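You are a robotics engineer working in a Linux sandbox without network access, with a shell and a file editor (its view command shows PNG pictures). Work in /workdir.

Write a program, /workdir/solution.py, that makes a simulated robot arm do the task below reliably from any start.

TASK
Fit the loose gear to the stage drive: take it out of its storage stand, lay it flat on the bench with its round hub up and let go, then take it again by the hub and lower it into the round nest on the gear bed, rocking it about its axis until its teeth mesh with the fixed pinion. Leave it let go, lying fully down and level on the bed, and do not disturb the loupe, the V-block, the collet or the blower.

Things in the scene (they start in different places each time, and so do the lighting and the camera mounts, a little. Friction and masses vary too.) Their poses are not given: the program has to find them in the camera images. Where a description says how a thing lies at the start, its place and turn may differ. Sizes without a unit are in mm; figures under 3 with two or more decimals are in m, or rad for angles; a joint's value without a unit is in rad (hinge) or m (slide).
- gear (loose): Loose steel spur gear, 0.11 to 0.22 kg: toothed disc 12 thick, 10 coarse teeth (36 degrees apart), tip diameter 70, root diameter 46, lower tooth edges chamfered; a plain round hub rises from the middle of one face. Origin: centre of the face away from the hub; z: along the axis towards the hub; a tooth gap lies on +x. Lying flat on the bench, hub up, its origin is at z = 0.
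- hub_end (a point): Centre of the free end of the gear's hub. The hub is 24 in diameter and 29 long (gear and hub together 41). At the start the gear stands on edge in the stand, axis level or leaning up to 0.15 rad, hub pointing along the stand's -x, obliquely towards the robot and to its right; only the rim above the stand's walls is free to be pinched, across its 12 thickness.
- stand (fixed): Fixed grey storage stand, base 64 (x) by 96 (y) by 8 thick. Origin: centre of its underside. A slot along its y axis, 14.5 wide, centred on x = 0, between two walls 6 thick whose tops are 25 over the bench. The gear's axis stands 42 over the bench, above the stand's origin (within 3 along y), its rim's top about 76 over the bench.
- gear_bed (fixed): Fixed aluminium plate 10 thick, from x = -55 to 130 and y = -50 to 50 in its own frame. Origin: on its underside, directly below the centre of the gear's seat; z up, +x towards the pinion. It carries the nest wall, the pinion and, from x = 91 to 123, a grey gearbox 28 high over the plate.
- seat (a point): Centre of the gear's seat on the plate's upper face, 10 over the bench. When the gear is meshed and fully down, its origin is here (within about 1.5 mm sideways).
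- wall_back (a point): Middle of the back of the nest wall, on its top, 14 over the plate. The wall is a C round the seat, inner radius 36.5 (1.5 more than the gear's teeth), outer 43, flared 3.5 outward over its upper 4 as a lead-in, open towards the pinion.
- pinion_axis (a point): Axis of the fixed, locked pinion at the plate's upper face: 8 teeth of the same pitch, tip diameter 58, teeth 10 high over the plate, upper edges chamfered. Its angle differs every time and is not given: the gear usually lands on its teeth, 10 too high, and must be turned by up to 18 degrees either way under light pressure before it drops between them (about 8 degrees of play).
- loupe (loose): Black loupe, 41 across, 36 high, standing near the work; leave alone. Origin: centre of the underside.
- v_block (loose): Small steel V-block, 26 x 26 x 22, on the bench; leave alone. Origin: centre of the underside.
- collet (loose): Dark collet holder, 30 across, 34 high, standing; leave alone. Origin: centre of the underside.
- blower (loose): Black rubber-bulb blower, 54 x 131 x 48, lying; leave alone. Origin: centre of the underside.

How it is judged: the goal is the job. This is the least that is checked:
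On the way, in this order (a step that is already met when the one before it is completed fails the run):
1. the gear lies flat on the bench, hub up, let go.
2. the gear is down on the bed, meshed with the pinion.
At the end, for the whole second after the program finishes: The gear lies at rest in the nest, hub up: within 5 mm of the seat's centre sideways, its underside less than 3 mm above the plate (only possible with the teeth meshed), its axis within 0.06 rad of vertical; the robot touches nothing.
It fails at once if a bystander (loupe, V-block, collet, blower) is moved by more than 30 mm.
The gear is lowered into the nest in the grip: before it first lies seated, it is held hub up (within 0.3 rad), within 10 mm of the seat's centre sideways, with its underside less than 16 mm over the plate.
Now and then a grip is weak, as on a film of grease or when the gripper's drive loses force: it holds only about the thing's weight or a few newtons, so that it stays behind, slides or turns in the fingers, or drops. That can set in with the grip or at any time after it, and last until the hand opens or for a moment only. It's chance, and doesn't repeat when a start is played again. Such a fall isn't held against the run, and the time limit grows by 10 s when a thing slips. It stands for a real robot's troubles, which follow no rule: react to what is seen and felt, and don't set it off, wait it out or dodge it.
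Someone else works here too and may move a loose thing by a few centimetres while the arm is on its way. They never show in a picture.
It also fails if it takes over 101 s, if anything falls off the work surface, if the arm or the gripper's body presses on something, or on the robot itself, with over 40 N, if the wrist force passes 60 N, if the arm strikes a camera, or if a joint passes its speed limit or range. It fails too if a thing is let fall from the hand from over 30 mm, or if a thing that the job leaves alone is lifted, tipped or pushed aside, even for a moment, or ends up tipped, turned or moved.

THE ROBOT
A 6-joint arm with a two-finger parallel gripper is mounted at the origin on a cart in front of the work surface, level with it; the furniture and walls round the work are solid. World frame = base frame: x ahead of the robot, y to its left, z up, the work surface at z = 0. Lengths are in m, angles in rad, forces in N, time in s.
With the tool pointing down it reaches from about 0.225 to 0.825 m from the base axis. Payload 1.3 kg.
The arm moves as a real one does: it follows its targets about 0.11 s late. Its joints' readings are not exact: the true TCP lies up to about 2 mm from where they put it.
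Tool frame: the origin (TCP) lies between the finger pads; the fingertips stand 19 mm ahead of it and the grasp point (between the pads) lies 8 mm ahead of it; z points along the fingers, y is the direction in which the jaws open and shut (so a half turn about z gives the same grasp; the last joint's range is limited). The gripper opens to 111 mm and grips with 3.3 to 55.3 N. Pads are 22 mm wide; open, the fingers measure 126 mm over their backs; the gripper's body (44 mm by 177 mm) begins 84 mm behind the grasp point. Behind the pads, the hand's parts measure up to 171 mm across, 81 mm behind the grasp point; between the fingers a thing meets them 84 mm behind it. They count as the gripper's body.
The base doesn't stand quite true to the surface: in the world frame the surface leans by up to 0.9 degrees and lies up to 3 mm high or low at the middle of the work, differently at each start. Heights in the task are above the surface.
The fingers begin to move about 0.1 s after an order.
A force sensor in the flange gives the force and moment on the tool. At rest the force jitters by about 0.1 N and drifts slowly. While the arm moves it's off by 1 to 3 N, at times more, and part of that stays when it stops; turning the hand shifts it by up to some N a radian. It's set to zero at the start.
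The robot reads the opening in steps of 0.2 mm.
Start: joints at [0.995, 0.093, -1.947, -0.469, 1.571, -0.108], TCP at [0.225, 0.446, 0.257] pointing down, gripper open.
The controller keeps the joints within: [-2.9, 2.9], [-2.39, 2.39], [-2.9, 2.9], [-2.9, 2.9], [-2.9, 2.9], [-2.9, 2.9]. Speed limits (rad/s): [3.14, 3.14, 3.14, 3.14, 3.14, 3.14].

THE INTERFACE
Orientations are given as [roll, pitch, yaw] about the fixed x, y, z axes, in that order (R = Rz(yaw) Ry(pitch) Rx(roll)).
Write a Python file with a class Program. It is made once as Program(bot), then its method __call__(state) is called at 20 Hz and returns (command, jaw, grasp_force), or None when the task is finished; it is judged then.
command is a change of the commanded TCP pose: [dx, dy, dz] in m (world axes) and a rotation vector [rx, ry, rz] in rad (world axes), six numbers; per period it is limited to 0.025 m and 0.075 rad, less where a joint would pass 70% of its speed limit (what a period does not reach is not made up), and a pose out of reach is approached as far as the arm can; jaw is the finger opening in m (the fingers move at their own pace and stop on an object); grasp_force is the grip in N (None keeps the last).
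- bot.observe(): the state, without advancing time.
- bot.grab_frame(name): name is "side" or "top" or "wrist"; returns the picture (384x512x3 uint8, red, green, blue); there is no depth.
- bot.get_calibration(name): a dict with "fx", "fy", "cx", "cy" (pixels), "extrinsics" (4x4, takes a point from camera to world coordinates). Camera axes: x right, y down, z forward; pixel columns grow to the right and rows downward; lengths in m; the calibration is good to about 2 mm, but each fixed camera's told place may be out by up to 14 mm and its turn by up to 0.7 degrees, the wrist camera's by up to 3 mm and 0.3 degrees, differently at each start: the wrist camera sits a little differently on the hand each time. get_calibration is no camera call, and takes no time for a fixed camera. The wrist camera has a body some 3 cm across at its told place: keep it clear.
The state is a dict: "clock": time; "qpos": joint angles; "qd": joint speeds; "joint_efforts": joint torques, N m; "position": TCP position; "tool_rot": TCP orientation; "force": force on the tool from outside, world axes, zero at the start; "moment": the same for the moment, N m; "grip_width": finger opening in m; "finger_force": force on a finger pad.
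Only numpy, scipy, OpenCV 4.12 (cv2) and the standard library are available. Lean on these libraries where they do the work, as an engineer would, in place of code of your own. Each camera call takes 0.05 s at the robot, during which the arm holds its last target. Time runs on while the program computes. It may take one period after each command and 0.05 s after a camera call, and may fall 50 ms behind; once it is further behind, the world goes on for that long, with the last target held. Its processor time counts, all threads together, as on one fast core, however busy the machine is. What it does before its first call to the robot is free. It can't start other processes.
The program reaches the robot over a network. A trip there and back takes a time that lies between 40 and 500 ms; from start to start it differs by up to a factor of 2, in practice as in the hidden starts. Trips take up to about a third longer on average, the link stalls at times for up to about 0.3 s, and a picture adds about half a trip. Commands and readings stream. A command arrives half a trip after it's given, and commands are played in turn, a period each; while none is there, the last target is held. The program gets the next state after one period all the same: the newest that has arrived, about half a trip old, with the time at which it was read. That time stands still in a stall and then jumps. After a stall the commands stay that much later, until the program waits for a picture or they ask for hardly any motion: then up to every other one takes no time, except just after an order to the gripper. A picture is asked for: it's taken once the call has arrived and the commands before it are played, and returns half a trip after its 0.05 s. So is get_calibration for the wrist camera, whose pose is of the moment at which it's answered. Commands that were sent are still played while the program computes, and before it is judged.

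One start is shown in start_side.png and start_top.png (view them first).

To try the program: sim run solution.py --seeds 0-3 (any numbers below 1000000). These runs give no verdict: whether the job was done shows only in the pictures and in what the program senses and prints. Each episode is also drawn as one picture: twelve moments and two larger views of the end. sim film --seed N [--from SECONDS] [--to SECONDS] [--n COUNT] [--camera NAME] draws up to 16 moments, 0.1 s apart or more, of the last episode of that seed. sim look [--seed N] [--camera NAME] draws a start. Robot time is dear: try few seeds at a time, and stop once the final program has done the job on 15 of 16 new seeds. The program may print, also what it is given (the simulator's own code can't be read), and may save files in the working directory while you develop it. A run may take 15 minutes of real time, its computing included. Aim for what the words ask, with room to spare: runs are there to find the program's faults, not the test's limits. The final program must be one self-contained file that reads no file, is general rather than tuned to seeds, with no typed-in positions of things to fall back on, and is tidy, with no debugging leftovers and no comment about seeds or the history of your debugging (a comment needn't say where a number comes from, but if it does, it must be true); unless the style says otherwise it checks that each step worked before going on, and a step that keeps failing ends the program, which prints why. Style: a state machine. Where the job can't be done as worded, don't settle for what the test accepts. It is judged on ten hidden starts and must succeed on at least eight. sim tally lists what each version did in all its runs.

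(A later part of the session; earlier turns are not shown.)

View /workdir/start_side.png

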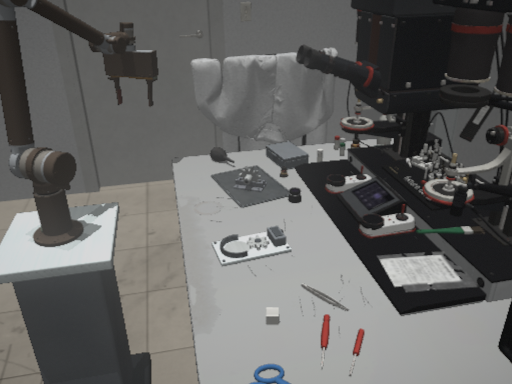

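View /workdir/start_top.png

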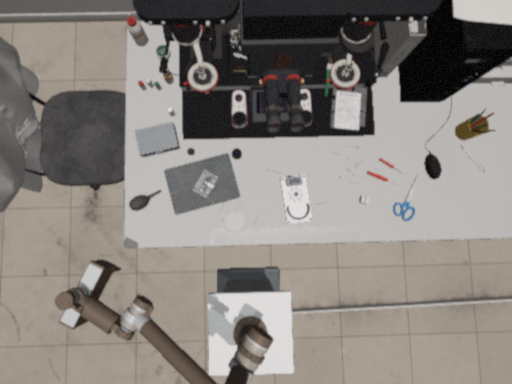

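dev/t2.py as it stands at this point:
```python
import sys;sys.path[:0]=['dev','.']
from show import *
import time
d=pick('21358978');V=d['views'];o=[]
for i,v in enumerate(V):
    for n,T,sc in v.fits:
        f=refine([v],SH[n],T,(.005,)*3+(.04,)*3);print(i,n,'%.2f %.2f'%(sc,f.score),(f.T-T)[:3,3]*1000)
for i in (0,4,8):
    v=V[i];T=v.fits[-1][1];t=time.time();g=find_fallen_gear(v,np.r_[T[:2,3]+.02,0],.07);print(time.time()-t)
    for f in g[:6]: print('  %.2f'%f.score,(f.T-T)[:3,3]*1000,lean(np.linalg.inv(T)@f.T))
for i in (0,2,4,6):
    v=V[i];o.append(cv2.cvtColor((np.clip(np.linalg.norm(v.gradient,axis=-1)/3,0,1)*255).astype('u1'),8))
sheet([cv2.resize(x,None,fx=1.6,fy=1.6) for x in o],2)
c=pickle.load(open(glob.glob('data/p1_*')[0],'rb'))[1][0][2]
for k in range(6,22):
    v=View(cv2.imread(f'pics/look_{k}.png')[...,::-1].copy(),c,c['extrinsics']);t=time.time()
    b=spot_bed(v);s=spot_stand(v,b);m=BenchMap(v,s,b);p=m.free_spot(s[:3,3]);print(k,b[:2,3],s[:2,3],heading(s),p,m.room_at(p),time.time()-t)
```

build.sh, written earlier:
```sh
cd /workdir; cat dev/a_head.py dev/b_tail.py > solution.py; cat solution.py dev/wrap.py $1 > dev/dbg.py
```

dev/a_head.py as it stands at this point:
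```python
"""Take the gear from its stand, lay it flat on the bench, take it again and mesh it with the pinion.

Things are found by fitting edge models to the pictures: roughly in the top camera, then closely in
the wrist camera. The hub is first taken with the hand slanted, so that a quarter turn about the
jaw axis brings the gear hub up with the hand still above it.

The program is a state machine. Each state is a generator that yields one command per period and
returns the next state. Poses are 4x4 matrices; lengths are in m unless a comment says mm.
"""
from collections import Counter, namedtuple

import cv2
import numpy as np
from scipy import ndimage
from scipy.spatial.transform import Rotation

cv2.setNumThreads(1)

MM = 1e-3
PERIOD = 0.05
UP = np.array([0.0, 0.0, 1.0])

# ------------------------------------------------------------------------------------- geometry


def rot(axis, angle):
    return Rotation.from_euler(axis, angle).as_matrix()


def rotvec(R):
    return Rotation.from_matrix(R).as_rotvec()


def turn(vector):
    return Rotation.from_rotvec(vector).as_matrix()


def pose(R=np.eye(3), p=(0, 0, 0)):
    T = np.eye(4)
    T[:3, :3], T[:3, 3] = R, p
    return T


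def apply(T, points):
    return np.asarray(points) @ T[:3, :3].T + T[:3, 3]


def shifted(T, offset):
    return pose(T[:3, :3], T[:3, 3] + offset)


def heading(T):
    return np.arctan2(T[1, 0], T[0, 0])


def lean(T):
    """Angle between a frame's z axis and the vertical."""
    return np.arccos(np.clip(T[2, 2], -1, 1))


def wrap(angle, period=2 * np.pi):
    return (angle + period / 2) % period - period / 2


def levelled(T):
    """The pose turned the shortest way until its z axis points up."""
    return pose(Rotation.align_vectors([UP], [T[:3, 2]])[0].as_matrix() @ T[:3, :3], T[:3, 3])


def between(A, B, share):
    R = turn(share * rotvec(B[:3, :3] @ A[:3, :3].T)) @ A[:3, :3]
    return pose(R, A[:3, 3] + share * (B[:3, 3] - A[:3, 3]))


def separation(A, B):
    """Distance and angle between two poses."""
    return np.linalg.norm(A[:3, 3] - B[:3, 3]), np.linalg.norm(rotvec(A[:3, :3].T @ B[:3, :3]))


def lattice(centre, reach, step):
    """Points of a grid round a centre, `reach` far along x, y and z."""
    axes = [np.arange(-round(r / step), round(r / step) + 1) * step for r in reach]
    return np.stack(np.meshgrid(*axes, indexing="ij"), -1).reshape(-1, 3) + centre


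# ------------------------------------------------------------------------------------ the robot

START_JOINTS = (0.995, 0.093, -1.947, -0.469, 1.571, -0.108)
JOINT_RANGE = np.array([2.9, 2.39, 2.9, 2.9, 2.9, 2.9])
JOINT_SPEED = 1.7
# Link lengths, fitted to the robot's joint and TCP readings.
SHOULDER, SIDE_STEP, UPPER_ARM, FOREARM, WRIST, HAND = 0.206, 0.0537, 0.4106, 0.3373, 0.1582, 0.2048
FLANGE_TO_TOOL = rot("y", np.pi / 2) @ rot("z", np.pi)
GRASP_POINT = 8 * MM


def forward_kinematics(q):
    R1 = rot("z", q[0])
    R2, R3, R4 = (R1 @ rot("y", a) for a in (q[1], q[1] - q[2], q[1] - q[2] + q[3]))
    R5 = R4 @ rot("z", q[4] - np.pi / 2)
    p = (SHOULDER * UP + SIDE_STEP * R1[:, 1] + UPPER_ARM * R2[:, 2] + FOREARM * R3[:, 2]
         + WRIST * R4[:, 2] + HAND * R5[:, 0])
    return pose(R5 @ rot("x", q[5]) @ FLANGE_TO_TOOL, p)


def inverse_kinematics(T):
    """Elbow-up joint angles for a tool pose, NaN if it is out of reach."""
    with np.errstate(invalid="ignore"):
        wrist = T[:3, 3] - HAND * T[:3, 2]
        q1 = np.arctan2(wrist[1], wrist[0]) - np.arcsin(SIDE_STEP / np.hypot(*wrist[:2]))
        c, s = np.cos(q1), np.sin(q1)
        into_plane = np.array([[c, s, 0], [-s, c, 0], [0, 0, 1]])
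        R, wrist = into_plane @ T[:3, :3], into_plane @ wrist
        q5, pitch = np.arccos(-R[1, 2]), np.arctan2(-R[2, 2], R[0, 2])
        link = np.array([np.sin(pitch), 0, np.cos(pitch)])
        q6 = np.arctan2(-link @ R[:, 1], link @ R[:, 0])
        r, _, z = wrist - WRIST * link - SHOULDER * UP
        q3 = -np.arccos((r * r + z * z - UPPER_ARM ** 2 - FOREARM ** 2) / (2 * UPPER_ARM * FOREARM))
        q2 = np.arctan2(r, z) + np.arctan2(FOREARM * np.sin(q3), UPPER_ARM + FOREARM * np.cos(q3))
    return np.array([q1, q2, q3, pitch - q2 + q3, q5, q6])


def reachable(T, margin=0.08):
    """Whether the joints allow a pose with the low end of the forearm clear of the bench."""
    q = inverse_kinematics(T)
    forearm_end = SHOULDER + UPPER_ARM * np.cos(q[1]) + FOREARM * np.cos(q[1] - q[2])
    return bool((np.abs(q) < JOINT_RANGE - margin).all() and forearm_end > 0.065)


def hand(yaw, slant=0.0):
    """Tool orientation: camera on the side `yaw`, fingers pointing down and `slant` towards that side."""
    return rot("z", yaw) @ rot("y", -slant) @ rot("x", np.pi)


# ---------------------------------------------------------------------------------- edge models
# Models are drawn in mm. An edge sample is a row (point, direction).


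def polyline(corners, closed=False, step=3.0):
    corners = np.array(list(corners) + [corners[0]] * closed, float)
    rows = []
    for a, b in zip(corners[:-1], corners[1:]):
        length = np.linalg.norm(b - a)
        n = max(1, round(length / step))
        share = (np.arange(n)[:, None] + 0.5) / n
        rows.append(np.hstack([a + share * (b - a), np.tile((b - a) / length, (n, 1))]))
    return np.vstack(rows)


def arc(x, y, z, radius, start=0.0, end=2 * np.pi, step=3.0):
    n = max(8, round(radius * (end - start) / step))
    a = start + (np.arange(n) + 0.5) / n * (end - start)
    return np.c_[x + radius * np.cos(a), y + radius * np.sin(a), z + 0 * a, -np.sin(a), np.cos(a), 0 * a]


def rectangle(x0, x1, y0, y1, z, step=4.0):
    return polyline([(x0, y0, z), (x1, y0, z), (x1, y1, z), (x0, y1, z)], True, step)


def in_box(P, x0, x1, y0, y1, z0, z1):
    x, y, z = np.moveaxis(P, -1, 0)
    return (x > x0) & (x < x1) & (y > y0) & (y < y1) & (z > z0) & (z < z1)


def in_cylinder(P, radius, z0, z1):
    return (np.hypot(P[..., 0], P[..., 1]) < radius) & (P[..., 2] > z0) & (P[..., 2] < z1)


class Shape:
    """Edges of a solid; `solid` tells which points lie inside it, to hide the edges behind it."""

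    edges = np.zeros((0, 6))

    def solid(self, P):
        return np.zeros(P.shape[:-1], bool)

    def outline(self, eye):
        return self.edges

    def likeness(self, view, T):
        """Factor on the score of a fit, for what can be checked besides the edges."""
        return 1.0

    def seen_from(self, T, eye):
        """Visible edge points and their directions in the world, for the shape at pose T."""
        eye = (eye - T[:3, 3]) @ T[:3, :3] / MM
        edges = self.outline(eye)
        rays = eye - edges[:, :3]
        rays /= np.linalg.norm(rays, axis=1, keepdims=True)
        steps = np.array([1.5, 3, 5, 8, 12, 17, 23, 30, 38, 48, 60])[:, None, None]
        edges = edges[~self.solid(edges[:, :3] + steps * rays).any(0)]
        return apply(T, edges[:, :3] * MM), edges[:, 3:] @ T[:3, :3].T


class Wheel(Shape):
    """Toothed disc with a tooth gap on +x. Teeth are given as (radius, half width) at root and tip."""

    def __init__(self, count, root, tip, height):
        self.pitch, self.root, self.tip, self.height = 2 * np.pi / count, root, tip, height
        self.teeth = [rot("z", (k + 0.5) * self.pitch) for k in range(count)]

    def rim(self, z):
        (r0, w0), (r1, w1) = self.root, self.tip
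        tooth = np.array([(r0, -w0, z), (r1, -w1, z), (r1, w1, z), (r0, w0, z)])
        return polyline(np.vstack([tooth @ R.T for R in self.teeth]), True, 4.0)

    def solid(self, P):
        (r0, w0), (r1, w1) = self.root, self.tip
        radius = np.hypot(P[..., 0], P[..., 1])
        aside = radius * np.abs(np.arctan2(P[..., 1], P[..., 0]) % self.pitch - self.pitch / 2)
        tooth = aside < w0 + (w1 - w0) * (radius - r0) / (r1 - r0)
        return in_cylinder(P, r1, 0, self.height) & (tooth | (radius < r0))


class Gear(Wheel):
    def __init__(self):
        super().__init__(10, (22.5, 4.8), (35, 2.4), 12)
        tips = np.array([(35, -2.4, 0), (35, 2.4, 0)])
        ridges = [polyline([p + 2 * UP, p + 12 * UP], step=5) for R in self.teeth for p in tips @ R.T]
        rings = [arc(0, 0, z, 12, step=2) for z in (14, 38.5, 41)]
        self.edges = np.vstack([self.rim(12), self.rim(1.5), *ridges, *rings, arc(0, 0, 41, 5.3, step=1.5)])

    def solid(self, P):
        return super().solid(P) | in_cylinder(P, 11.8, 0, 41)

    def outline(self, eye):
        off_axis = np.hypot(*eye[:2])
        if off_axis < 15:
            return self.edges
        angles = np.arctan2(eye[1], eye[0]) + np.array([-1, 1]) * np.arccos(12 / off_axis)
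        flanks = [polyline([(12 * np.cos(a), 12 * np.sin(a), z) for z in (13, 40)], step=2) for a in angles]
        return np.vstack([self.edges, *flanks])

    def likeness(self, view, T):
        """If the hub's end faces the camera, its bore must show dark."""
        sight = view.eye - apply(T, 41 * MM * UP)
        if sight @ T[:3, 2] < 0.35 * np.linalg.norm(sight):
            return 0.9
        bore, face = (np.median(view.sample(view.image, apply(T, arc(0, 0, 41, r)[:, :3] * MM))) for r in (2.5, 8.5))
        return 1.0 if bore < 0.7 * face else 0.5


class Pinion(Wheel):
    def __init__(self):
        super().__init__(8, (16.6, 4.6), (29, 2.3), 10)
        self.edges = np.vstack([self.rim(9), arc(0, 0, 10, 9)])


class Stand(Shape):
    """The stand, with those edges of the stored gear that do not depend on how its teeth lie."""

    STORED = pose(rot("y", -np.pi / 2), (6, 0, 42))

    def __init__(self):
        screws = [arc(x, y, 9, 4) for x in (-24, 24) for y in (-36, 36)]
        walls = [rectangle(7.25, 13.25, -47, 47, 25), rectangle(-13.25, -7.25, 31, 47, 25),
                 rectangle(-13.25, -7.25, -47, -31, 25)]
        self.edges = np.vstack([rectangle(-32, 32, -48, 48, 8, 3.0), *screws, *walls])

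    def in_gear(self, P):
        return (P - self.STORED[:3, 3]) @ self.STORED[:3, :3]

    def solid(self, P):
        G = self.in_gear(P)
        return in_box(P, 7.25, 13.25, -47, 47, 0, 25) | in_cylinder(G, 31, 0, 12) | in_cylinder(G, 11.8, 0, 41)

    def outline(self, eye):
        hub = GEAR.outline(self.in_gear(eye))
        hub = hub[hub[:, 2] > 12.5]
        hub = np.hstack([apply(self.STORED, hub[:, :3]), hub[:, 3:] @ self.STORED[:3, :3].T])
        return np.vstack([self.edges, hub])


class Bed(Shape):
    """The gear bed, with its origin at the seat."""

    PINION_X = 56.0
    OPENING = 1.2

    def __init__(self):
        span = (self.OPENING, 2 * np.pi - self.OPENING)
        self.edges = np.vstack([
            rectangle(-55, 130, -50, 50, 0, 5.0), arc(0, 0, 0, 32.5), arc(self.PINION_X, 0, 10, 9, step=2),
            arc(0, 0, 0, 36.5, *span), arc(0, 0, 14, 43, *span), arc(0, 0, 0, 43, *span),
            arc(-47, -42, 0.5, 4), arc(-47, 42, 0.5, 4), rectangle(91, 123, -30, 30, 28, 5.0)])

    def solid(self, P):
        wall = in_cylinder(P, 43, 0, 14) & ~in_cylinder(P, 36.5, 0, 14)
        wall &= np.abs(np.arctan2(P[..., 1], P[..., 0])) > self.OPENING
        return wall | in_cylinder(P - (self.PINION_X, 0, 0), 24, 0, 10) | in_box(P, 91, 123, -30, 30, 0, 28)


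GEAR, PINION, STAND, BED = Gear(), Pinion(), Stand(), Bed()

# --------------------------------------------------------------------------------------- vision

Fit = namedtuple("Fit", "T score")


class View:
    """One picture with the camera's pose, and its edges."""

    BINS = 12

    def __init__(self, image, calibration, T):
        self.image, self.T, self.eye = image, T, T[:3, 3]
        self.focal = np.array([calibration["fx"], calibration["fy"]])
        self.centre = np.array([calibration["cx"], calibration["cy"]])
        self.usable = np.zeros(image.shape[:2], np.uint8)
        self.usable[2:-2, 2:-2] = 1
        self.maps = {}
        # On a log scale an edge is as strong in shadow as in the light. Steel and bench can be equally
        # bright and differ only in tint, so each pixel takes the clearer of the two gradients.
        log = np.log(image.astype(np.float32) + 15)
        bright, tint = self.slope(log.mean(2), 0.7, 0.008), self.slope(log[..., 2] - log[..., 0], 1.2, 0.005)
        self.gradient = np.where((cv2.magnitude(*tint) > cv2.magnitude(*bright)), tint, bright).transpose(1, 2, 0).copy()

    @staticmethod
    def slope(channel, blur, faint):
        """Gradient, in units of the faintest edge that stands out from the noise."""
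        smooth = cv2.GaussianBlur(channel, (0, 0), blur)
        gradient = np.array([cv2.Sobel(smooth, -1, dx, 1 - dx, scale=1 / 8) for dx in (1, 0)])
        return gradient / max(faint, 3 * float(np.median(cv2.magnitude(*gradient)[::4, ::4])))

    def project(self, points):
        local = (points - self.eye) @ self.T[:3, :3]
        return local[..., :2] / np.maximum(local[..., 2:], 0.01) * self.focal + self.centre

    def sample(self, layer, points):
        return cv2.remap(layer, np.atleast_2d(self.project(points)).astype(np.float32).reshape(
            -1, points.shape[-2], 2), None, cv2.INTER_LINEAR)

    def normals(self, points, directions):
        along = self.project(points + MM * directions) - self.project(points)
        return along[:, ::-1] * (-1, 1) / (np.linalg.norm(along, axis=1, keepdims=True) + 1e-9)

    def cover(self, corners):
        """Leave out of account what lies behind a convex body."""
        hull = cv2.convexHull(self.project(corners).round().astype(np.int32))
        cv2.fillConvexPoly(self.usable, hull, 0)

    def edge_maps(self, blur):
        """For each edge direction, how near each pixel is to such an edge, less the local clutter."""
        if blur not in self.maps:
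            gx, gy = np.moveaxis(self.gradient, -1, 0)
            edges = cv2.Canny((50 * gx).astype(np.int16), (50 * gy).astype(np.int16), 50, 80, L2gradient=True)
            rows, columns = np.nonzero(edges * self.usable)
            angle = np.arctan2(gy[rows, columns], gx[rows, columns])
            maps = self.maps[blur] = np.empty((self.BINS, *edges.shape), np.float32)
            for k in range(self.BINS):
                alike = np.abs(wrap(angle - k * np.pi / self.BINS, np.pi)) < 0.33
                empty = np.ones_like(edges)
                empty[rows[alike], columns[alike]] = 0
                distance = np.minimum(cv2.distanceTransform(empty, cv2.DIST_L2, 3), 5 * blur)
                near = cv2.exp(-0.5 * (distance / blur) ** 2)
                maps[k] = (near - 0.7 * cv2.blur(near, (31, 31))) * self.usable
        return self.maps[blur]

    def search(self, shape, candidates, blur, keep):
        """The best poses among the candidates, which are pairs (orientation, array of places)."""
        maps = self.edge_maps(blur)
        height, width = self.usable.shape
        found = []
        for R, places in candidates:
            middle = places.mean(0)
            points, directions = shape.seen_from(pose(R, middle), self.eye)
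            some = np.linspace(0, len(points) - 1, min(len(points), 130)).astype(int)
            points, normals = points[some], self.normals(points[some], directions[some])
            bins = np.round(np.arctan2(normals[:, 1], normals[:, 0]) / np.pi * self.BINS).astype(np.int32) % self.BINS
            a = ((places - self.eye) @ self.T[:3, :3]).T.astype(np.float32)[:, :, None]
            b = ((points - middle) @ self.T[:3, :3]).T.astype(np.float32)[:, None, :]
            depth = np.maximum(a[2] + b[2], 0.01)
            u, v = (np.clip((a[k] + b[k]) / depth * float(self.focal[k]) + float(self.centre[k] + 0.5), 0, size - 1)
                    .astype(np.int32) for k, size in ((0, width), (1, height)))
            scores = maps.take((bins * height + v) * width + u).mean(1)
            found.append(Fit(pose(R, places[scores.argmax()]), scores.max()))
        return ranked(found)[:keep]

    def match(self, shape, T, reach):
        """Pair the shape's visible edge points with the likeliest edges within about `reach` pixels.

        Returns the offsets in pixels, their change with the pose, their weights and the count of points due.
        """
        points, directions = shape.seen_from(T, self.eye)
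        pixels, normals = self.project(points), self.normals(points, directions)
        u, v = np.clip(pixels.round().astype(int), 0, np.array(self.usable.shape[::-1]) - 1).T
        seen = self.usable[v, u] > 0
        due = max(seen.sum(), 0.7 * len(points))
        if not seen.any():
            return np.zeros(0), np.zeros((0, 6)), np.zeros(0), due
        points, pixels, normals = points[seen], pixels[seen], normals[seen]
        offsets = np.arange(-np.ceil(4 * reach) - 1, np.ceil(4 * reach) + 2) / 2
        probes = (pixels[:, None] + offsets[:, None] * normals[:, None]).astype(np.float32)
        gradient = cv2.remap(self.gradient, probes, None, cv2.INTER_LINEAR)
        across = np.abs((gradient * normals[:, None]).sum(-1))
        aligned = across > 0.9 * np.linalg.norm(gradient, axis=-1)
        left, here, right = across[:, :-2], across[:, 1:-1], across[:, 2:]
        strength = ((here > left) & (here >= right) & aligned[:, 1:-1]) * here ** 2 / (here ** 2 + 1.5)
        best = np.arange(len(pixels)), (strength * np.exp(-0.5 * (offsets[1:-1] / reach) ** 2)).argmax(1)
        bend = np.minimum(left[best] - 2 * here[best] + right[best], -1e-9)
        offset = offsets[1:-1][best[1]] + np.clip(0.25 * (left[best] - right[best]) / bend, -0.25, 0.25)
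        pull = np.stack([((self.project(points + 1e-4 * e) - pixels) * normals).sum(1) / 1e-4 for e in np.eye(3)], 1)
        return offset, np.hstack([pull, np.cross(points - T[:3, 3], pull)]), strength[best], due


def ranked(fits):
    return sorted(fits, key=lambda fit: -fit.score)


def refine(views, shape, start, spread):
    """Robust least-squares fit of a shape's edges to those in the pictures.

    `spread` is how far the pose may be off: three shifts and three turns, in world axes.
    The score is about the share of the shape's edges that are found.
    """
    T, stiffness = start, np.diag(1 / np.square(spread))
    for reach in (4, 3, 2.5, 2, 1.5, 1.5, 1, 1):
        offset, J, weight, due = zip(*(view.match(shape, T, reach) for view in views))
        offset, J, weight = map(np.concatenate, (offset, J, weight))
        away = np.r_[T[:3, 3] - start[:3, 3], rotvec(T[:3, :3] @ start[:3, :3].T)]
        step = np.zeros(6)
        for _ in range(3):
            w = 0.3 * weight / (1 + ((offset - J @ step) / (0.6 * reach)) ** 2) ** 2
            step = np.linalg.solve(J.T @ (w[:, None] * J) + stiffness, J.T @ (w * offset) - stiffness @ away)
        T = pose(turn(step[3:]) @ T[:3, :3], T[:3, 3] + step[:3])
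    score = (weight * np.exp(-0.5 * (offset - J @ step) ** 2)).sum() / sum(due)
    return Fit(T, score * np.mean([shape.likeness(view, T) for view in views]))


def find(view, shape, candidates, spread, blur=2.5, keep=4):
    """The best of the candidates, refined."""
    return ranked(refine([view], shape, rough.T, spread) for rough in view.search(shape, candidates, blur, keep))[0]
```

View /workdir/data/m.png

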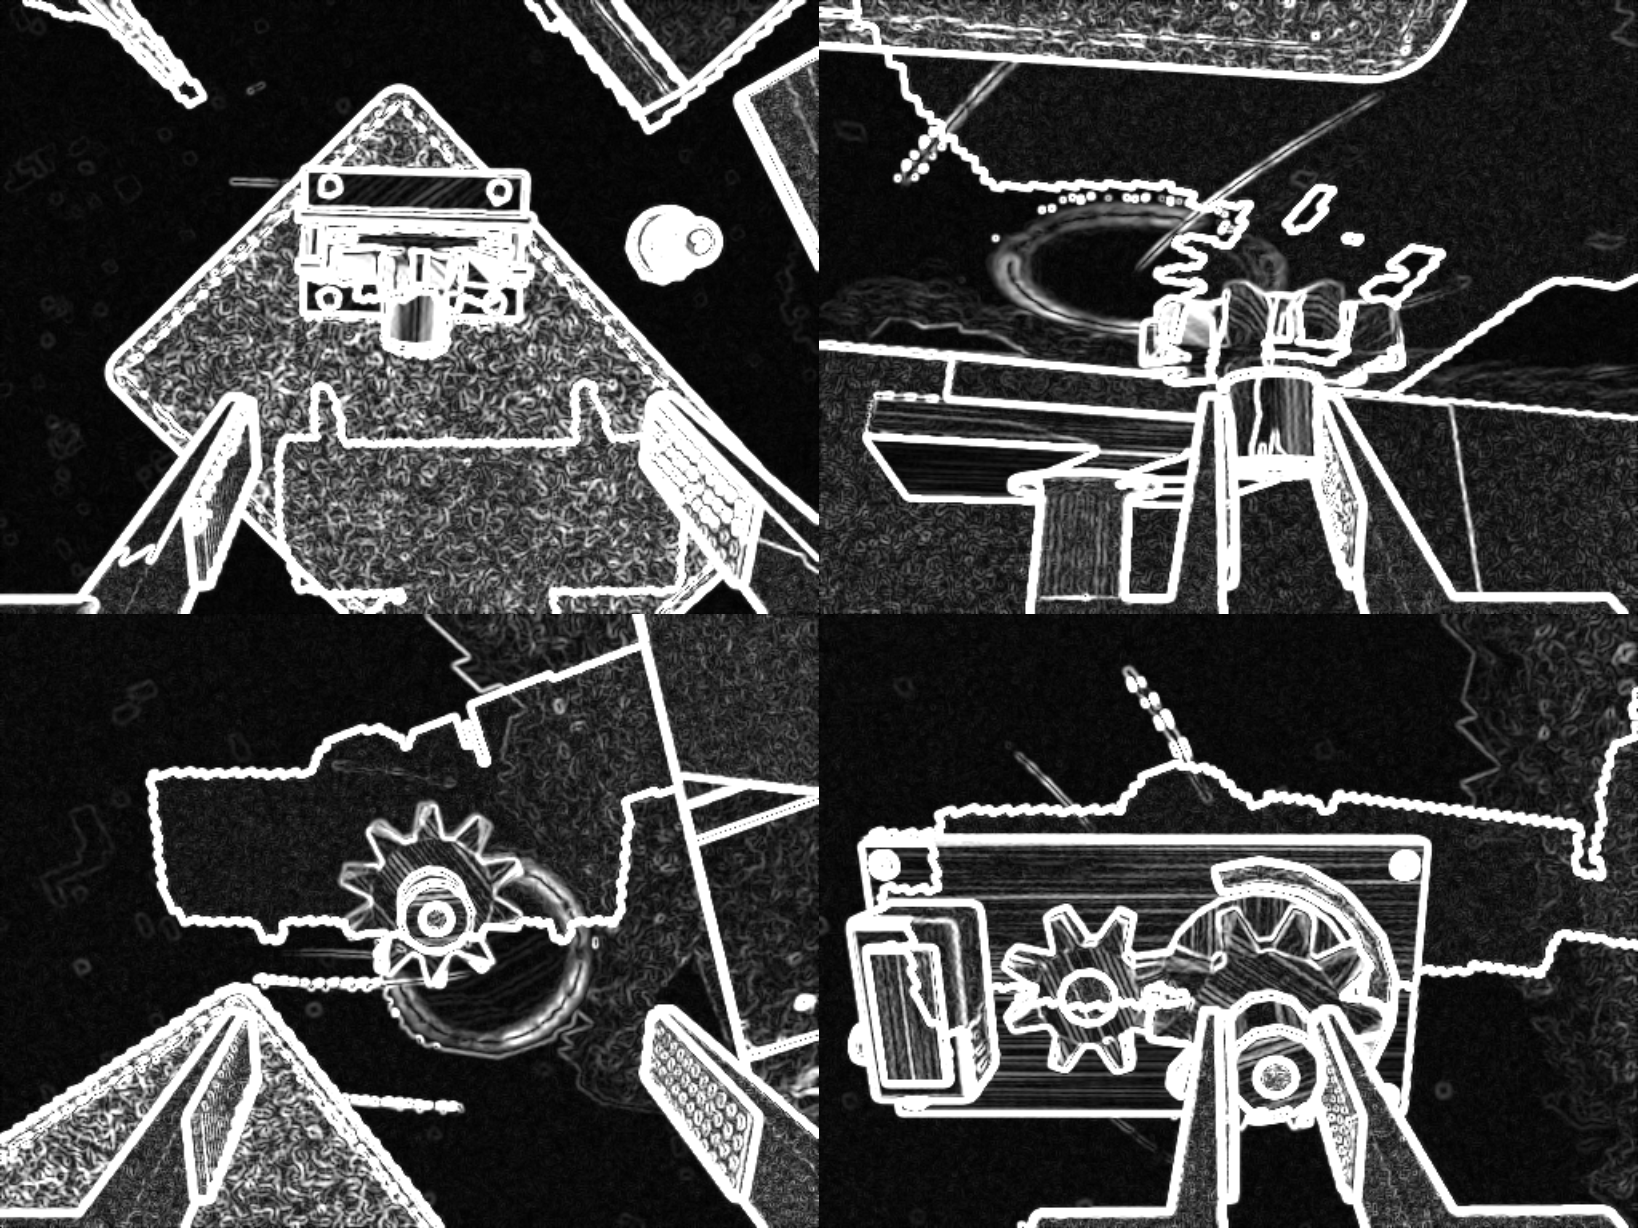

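```bash
cd /workdir; python3 - <<'E'
s=open('/workdir/dev/a_head.py').read()
s=s.replace('''        """Gradient, in units of the faintest edge that stands out from the noise."""''','''        """Gradient, in units of the faintest edge that stands out from the noise and texture round it."""''')
s=s.replace('''        return gradient / max(faint, 3 * float(np.median(cv2.magnitude(*gradient)[::4, ::4])))
''','''        size = np.minimum(cv2.magnitude(*gradient) * (50 / faint), 255).astype(np.uint8)
        texture = cv2.medianBlur(size, 25).astype(np.float32) / 50
        return gradient / (faint * np.clip(3 * texture, 1, 3.5))
''')
s=s.replace("0.7, 0.008)","0.7, 0.007)")
open('/workdir/dev/a_head.py','w').write(s)
E
sh dev/build.sh; python3 dev/t2.py | cut -c1-100; sim run dev/dbg.py --seeds 1-4
```

```text
0 Stand 0.54 0.50 [-0.0497  0.0463  0.7718]
0 Gear 0.52 0.44 [ 0.2658  0.1459 -0.6151]
1 Stand 0.48 0.40 [-0.0255  0.1533 -0.5521]
1 Gear 0.41 0.31 [-0.549  -0.5456  0.5402]
2 Gear 0.40 0.33 [0.8966 0.1987 0.1369]
3 Bed 0.72 0.68 [ 0.112  -0.121   0.3311]
3 Pinion 0.62 0.58 [ 0.1732 -0.0185  0.0012]
4 Gear 0.49 0.52 [-0.1388 -1.0016  2.6627]
5 Gear 0.46 0.52 [-0.0285 -0.0452 -0.4077]
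6 Gear 0.35 0.31 [-0.1519  0.6657 -1.4792]
7 Gear 0.35 0.31 [ 0.0094  0.2047 -0.4184]
8 Gear 0.56 0.52 [ 0.0134 -0.1915  0.6275]
1.6756820678710938
  0.44 [0.5456 0.2316 1.9852] 0.022819114883041117
  0.39 [-2.7078  1.7842  3.9156] 0.15214928787345547
  0.39 [ 1.3588 -0.0594  0.3621] 0.03514767483314911
  0.38 [-0.9327 -1.5339  0.3853] 0.24287903941566835
  0.34 [ 2.0221 -1.6654 -3.3331] 0.07508590490237652
  0.33 [-1.2945 -1.3774  0.9442] 0.25327695391312266
1.754526138305664
  0.56 [0.0073 0.2176 1.0958] 0.050398021392035905
  0.52 [-0.073   0.3614  1.5721] 0.061590391405803815
  0.52 [ 0.2305  0.2279 -2.5541] 0.019396496718382263
  0.52 [-0.589  -0.492   1.0283] 0.03537567863017825
  0.51 [ 0.2918  0.5559 -4.1017] 0.020558695422185726
  0.45 [  2.2191   2.453  -11.4943] 0.03716050746106961
1.8104498386383057
  0.51 [ 0.0391 -0.2206  0.3274] 0.008287376157237385
  0.38 [ 0.3665  0.6764 -3.9523] 0.014150807950417415
  0.38 [-0.8052  3.3083  0.8177] 0.11490094582874423
  0.35 [-0.8225  3.0741  1.3497] 0.11407417230580708
  0.31 [-2.531   5.3051  0.6532] 0.17032564650965193
  0.29 [-1.3636 25.5542 34.1259] 2.3465595539591657
6 [ 0.49 -0.2 ] [0.61 0.26] 1.0400000000000005 [0.43  0.012 0.   ] 0.09507891459203771 0.85827851295
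7 [ 0.575 -0.075] [0.566 0.104] 0.24000000000000007 [0.45 0.04 0.  ] 0.08809086218218096 0.784280061
8 [ 0.515 -0.105] [0.514 0.248] 0.24000000000000007 [0.446 0.036 0.   ] 0.09121403400793103 0.728434
9 [ 0.555 -0.165] [0.61 0.2 ] 0.7200000000000002 [0.45  0.012 0.   ] 0.09507891459203771 0.714977979
10 [ 0.515 -0.19 ] [0.606 0.18 ] 0.5600000000000002 [ 0.558 -0.04   0.   ] 0.096 0.6842875480651855
11 [ 0.455 -0.185] [0.574 0.184] 0.8800000000000002 [0.442 0.008 0.   ] 0.09507891459203771 0.823512
12 [ 0.42  -0.285] [0.53  0.224] 0.8800000000000002 [0.454 0.024 0.   ] 0.09507891459203771 0.805277
13 [ 0.485 -0.145] [0.594 0.168] 1.3600000000000003 [0.45  0.052 0.   ] 0.09507891459203771 0.768406
14 [ 0.555 -0.26 ] [0.494 0.248] 0.4000000000000001 [0.434 0.028 0.   ] 0.09507891459203771 0.910328
15 [ 0.48  -0.235] [0.522 0.22 ] 0.24000000000000007 [0.446 0.    0.   ] 0.09507891459203771 0.96139
16 [ 0.515 -0.14 ] [0.57  0.176] 0.24000000000000007 [0.438 0.064 0.   ] 0.09507891459203771 0.69177
17 [ 0.41 -0.27] [0.502 0.216] 0.24000000000000007 [0.418 0.02  0.   ] 0.09507891459203771 0.7519600
18 [ 0.5   -0.145] [0.606 0.22 ] 0.5600000000000002 [0.442 0.028 0.   ] 0.09507891459203771 0.751442
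19 [ 0.555 -0.215] [0.602 0.228] 0.7200000000000002 [0.454 0.024 0.   ] 0.09507891459203771 0.717496
20 [ 0.46  -0.165] [0.582 0.104] 0.24000000000000007 [0.418 0.04  0.   ] 0.09507891459203771 0.71695
21 [ 0.565 -0.2  ] [0.626 0.132] 0.7200000000000002 [0.438 0.024 0.   ] 0.09507891459203771 0.874664
seed 1: ran (43.57 s, 2.02 s of it while the program computed)
  peaks (forces smoothed over 0.04 s; joint_speed as a share of its limit): {'wrist_N': 11.14, 'joint_speed': 0.53}
  printed:
      0.0 s  survey
      0.9 s  inspect_stand
          fit Stand 0.44 p=[536.8  97.3  -4.5] z=[-0.001 -0.002  1.   ] yaw=0.432 cpu=0.17
          fit Gear 0.34 p=[539.6  97.9  37.4] z=[-0.903 -0.412 -0.121] yaw=2.858 cpu=0.07
      4.1 s  take
          fit Gear 0.33 p=[541.6  98.4  36.1] z=[-0.899 -0.414 -0.145] yaw=2.986 cpu=0.07
     12.2 s  lay_flat
          fit Gear 0.32 p=[409.7  33.4  25. ] z=[-0.007  0.03   1.   ] yaw=1.809 cpu=0.04
          fit Gear 0.39 p=[409.8  35.6  26.2] z=[ 0.006 -0.005  1.   ] yaw=1.769 cpu=0.19
          in hand [30.7 -2.6 21.7] moved [ 4.2 -2.6 -6.6] [0.057 0.005 0.038]
          release z-spot 8.0 slant 0.92 cam [0.3736 0.1878 0.0643]
     19.5 s  inspect_bed
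          fit Bed 0.62 p=[540.3 -96.5   9.7] z=[ 0.005 -0.003  1.   ] yaw=0.407 cpu=0.09
          fit Pinion 0.64 p=[592.2 -74.1   9.6] z=[ 0.005 -0.004  1.   ] yaw=0.718 cpu=0.04
     24.0 s  locate
          fit Gear 0.58 p=[417.2  31.1  -1.5] z=[-0.022  0.004  1.   ] yaw=1.780 cpu=0.13
     26.0 s  take
          fit Gear 0.59 p=[417.   31.5  -0.2] z=[-0.016  0.005  1.   ] yaw=1.779 cpu=0.09
     32.4 s  carry
          fit Gear 0.37 p=[541.4 -95.2  34. ] z=[0.028 0.009 1.   ] yaw=1.726 cpu=0.04
          fit Gear 0.39 p=[540.6 -94.8  29.5] z=[0.009 0.068 0.998] yaw=1.728 cpu=0.20
          in hand [-0.8 -1.6 38.9] moved [-0.8 -1.6  1.9] [-0.026  0.001  0.002]
     34.8 s  mesh
          release at [ 1.4 -0.4 -1.3] turn -0.027
     40.9 s  verify
          fit Gear 0.52 p=[541.9 -95.8   9.2] z=[0.029 0.007 1.   ] yaw=1.691 cpu=0.08
          seated? [1.8 0.3 0.3] lean 0.025
     42.1 s  done: the gear is meshed and seated
    data/run_21407334.pkl spot [ 0.414   0.028  -0.0015]
seed 2: ran (43.37 s, 2.08 s of it while the program computed)
  peaks (forces smoothed over 0.04 s; joint_speed as a share of its limit): {'wrist_N': 13.09, 'joint_speed': 0.46}
  printed:
      0.0 s  survey
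      1.1 s  inspect_stand
          fit Stand 0.51 p=[564.6 217.4  -4.1] z=[0.003 0.004 1.   ] yaw=1.233 cpu=0.16
          fit Gear 0.42 p=[565.4 218.2  37.7] z=[-0.338 -0.933 -0.124] yaw=-2.546 cpu=0.07
      4.4 s  take
          fit Gear 0.35 p=[567.2 219.9  39.5] z=[-0.328 -0.932 -0.154] yaw=3.017 cpu=0.07
     11.9 s  lay_flat
          fit Gear 0.31 p=[433.1  33.9  27.2] z=[-0.009 -0.014  1.   ] yaw=2.385 cpu=0.04
          fit Gear 0.34 p=[432.   40.3  28.5] z=[ 0.05  -0.301  0.952] yaw=2.395 cpu=0.19
          in hand [26.8 -0.3 25.8] moved [ 0.1 -0.3 -2.3] [-0.017  0.011  0.001]
          release z-spot 5.4 slant 0.94 cam [0.3889 0.1972 0.0593]
     18.8 s  inspect_bed
          fit Bed 0.67 p=[ 485.7 -112.4    7.1] z=[0.007 0.001 1.   ] yaw=0.014 cpu=0.09
          fit Pinion 0.63 p=[ 541.8 -111.4    6.7] z=[0.007 0.001 1.   ] yaw=0.719 cpu=0.04
     23.9 s  locate
          fit Gear 0.53 p=[433.1  39.   -0.4] z=[ 0.017 -0.003  1.   ] yaw=2.403 cpu=0.13
     25.8 s  take
          fit Gear 0.50 p=[433.4  37.9   0.8] z=[0.014 0.005 1.   ] yaw=2.408 cpu=0.09
     32.4 s  carry
          fit Gear 0.38 p=[ 485.9 -112.4   30.3] z=[0.009 0.007 1.   ] yaw=2.284 cpu=0.04
          fit Gear 0.36 p=[ 486.  -112.5   30.4] z=[-0.016  0.008  1.   ] yaw=2.275 cpu=0.21
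          in hand [-0.1 -0.3 39.8] moved [-0.1 -0.3  2.8] [-0.002  0.006 -0.006]
     34.9 s  mesh
          release at [ 1.9 -0.4  0.2] turn -0.035
     40.8 s  verify
          fit Gear 0.52 p=[ 486.6 -112.6    8. ] z=[0.015 0.008 1.   ] yaw=2.217 cpu=0.08
          seated? [ 0.6 -0.3  1.6] lean 0.012
     41.8 s  done: the gear is meshed and seated
    data/run_21407363.pkl spot [ 0.434   0.032  -0.0004]
seed 3: ran (43.83 s, 2.28 s of it while the program computed)
  peaks (forces smoothed over 0.04 s; joint_speed as a share of its limit): {'wrist_N': 13.23, 'joint_speed': 0.5}
  printed:
      0.0 s  survey
      1.2 s  inspect_stand
          fit Stand 0.56 p=[590.  194.1  -4.1] z=[0.001 0.005 1.   ] yaw=0.833 cpu=0.15
          fit Gear 0.38 p=[590.9 194.7  37.7] z=[-0.662 -0.738 -0.133] yaw=-2.966 cpu=0.07
      4.4 s  take
          fit Gear 0.34 p=[592.9 196.3  39.3] z=[-0.663 -0.733 -0.153] yaw=2.608 cpu=0.08
     12.0 s  lay_flat
          fit Gear 0.40 p=[420.8   8.5  27.5] z=[ 0.005 -0.017  1.   ] yaw=2.261 cpu=0.04
          fit Gear 0.41 p=[420.8   8.6  27.4] z=[ 0.006 -0.021  1.   ] yaw=2.256 cpu=0.18
          in hand [27.9 -0.8 23.8] moved [ 1.3 -0.8 -4.3] [ 0.006  0.017 -0.001]
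          release z-spot 0.8 slant 0.94 cam [0.399  0.1718 0.0533]
     19.1 s  inspect_bed
          fit Bed 0.65 p=[ 529.1 -170.8    7.3] z=[-0.001  0.     1.   ] yaw=0.073 cpu=0.11
          fit Pinion 0.56 p=[ 585.1 -166.5    7.3] z=[-0.001  0.     1.   ] yaw=0.202 cpu=0.05
     23.8 s  locate
          fit Gear 0.49 p=[432.6   3.3  -2.9] z=[0.001 0.005 1.   ] yaw=2.274 cpu=0.15
     25.8 s  take
          fit Gear 0.45 p=[432.6   3.4  -2.2] z=[ 0.006 -0.001  1.   ] yaw=2.285 cpu=0.10
     32.3 s  carry
          fit Gear 0.36 p=[ 529.6 -168.1   29.8] z=[-0.    -0.016  1.   ] yaw=2.177 cpu=0.04
          fit Gear 0.35 p=[ 529.7 -168.1   30.1] z=[-0.003 -0.02   1.   ] yaw=2.178 cpu=0.21
          in hand [-1.8 -0.4 40.6] moved [-1.8 -0.4  3.6] [-0.002 -0.012 -0.007]
     35.2 s  mesh
          release at [ 1.5  0.9 -1.4] turn -0.050
     41.2 s  verify
          fit Gear 0.46 p=[ 530.3 -170.7    7. ] z=[ 0.006 -0.007  1.   ] yaw=2.125 cpu=0.08
          seated? [1.2 0.1 0. ] lean 0.010
     42.3 s  done: the gear is meshed and seated
    data/run_21407363.pkl spot [ 0.422   0.004  -0.0029]
seed 4: ran (84.28 s, 4.17 s of it while the program computed)
  peaks (forces smoothed over 0.04 s; joint_speed as a share of its limit): {'wrist_N': 19.64, 'joint_speed': 0.61}
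  printed:
      0.0 s  survey
      1.1 s  inspect_stand
          fit Stand 0.45 p=[618.5 157.5  -2.3] z=[-0.002 -0.002  1.   ] yaw=0.497 cpu=0.15
          fit Gear 0.40 p=[621.3 158.9  39.6] z=[-0.876 -0.468 -0.121] yaw=2.940 cpu=0.07
      4.6 s  take
          fit Gear 0.33 p=[622.6 159.   41.8] z=[-0.871 -0.467 -0.149] yaw=2.268 cpu=0.08
     12.4 s  lay_flat
          fit Gear 0.39 p=[553.8 -57.3  25.8] z=[-0.009  0.025  1.   ] yaw=2.683 cpu=0.04
          fit Gear 0.42 p=[563.6 -72.7  23.7] z=[-0.029  0.059  0.998] yaw=3.027 cpu=0.20
          in hand [27.3 -0.6 30.3] moved [ 0.7 -0.6  2.1] [ 0.004 -0.027 -0.001]
          release z-spot 4.4 slant 0.89 cam [0.4601 0.088  0.0703]
     20.1 s  inspect_bed
          fit Bed 0.64 p=[ 518.4 -209.6   10.1] z=[ 0.002 -0.004  1.   ] yaw=-0.004 cpu=0.10
          fit Pinion 0.68 p=[ 574.9 -209.6   10. ] z=[ 0.002 -0.004  1.   ] yaw=0.537 cpu=0.04
     25.6 s  locate
          fit Gear 0.56 p=[552.9 -54.1   1. ] z=[0.02  0.015 1.   ] yaw=2.689 cpu=0.13
     27.7 s  take
          fit Gear 0.61 p=[553.3 -55.4   2.8] z=[0.012 0.015 1.   ] yaw=2.698 cpu=0.10
     35.6 s  carry
          fit Gear 0.45 p=[ 519.3 -208.9   35. ] z=[ 0.009 -0.019  1.   ] yaw=2.399 cpu=0.04
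          fit Gear 0.46 p=[ 519.3 -208.8   35. ] z=[ 0.01  -0.022  1.   ] yaw=2.401 cpu=0.19
          in hand [-0.7 -1.1 38.1] moved [-0.7 -1.1  1.1] [-0.007 -0.016 -0.009]
     38.1 s  mesh
          release at [ 2.2 -1.6  4.3] turn -0.054
     43.7 s  verify
          fit Gear 0.58 p=[ 519.1 -210.    13.5] z=[0.011 0.008 1.   ] yaw=2.341 cpu=0.07
          seated? [ 0.6 -0.3  4.1] lean 0.014
     44.8 s  the gear is not seen to be seated
     44.8 s  recover
          fallen Gear 0.59 p=[ 518.5 -207.9   13.8] z=[0.052 0.009 0.999] yaw=0.437 cpu=1.66
          cross Gear 0.57 p=[ 518.9 -208.    13.3] z=[0.04  0.004 0.999] yaw=0.444 cpu=0.16
          seated? [0.4 1.7 3.9] lean 0.038
     52.3 s  take
          fit Gear 0.56 p=[ 518.8 -209.6   12.1] z=[0.031 0.003 1.   ] yaw=0.450 cpu=0.10
     60.8 s  carry
          fit Gear 0.43 p=[ 520.  -210.5   37.2] z=[-0.008 -0.009  1.   ] yaw=0.506 cpu=0.04
          fit Gear 0.43 p=[ 520.  -210.5   37.2] z=[-0.008 -0.009  1.   ] yaw=0.507 cpu=0.20
          in hand [ 0.9 -1.8 35.1] moved [ 0.9 -1.8 -1.9] [ 0.011 -0.006 -0.001]
     62.4 s  mesh
     80.1 s  the gear has not dropped into mesh
          release at [ 0.6 -1.2  5.3] turn -0.041
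     81.6 s  verify
          fit Gear 0.56 p=[ 521.  -211.8   12.9] z=[-0.008  0.004  1.   ] yaw=0.491 cpu=0.07
          seated? [ 2.7 -2.2  3.1] lean 0.013
     82.7 s  done: the gear is meshed and seated
    data/run_21411615.pkl spot [ 0.554 -0.056  0.001]
seed 1 drawn, picture: /workdir/pics/film_7_1.png
seed 2 drawn, picture: /workdir/pics/film_7_2.png
seed 3 drawn, picture: /workdir/pics/film_7_3.png
seed 4 drawn, picture: /workdir/pics/film_7_4.png
4 run
```

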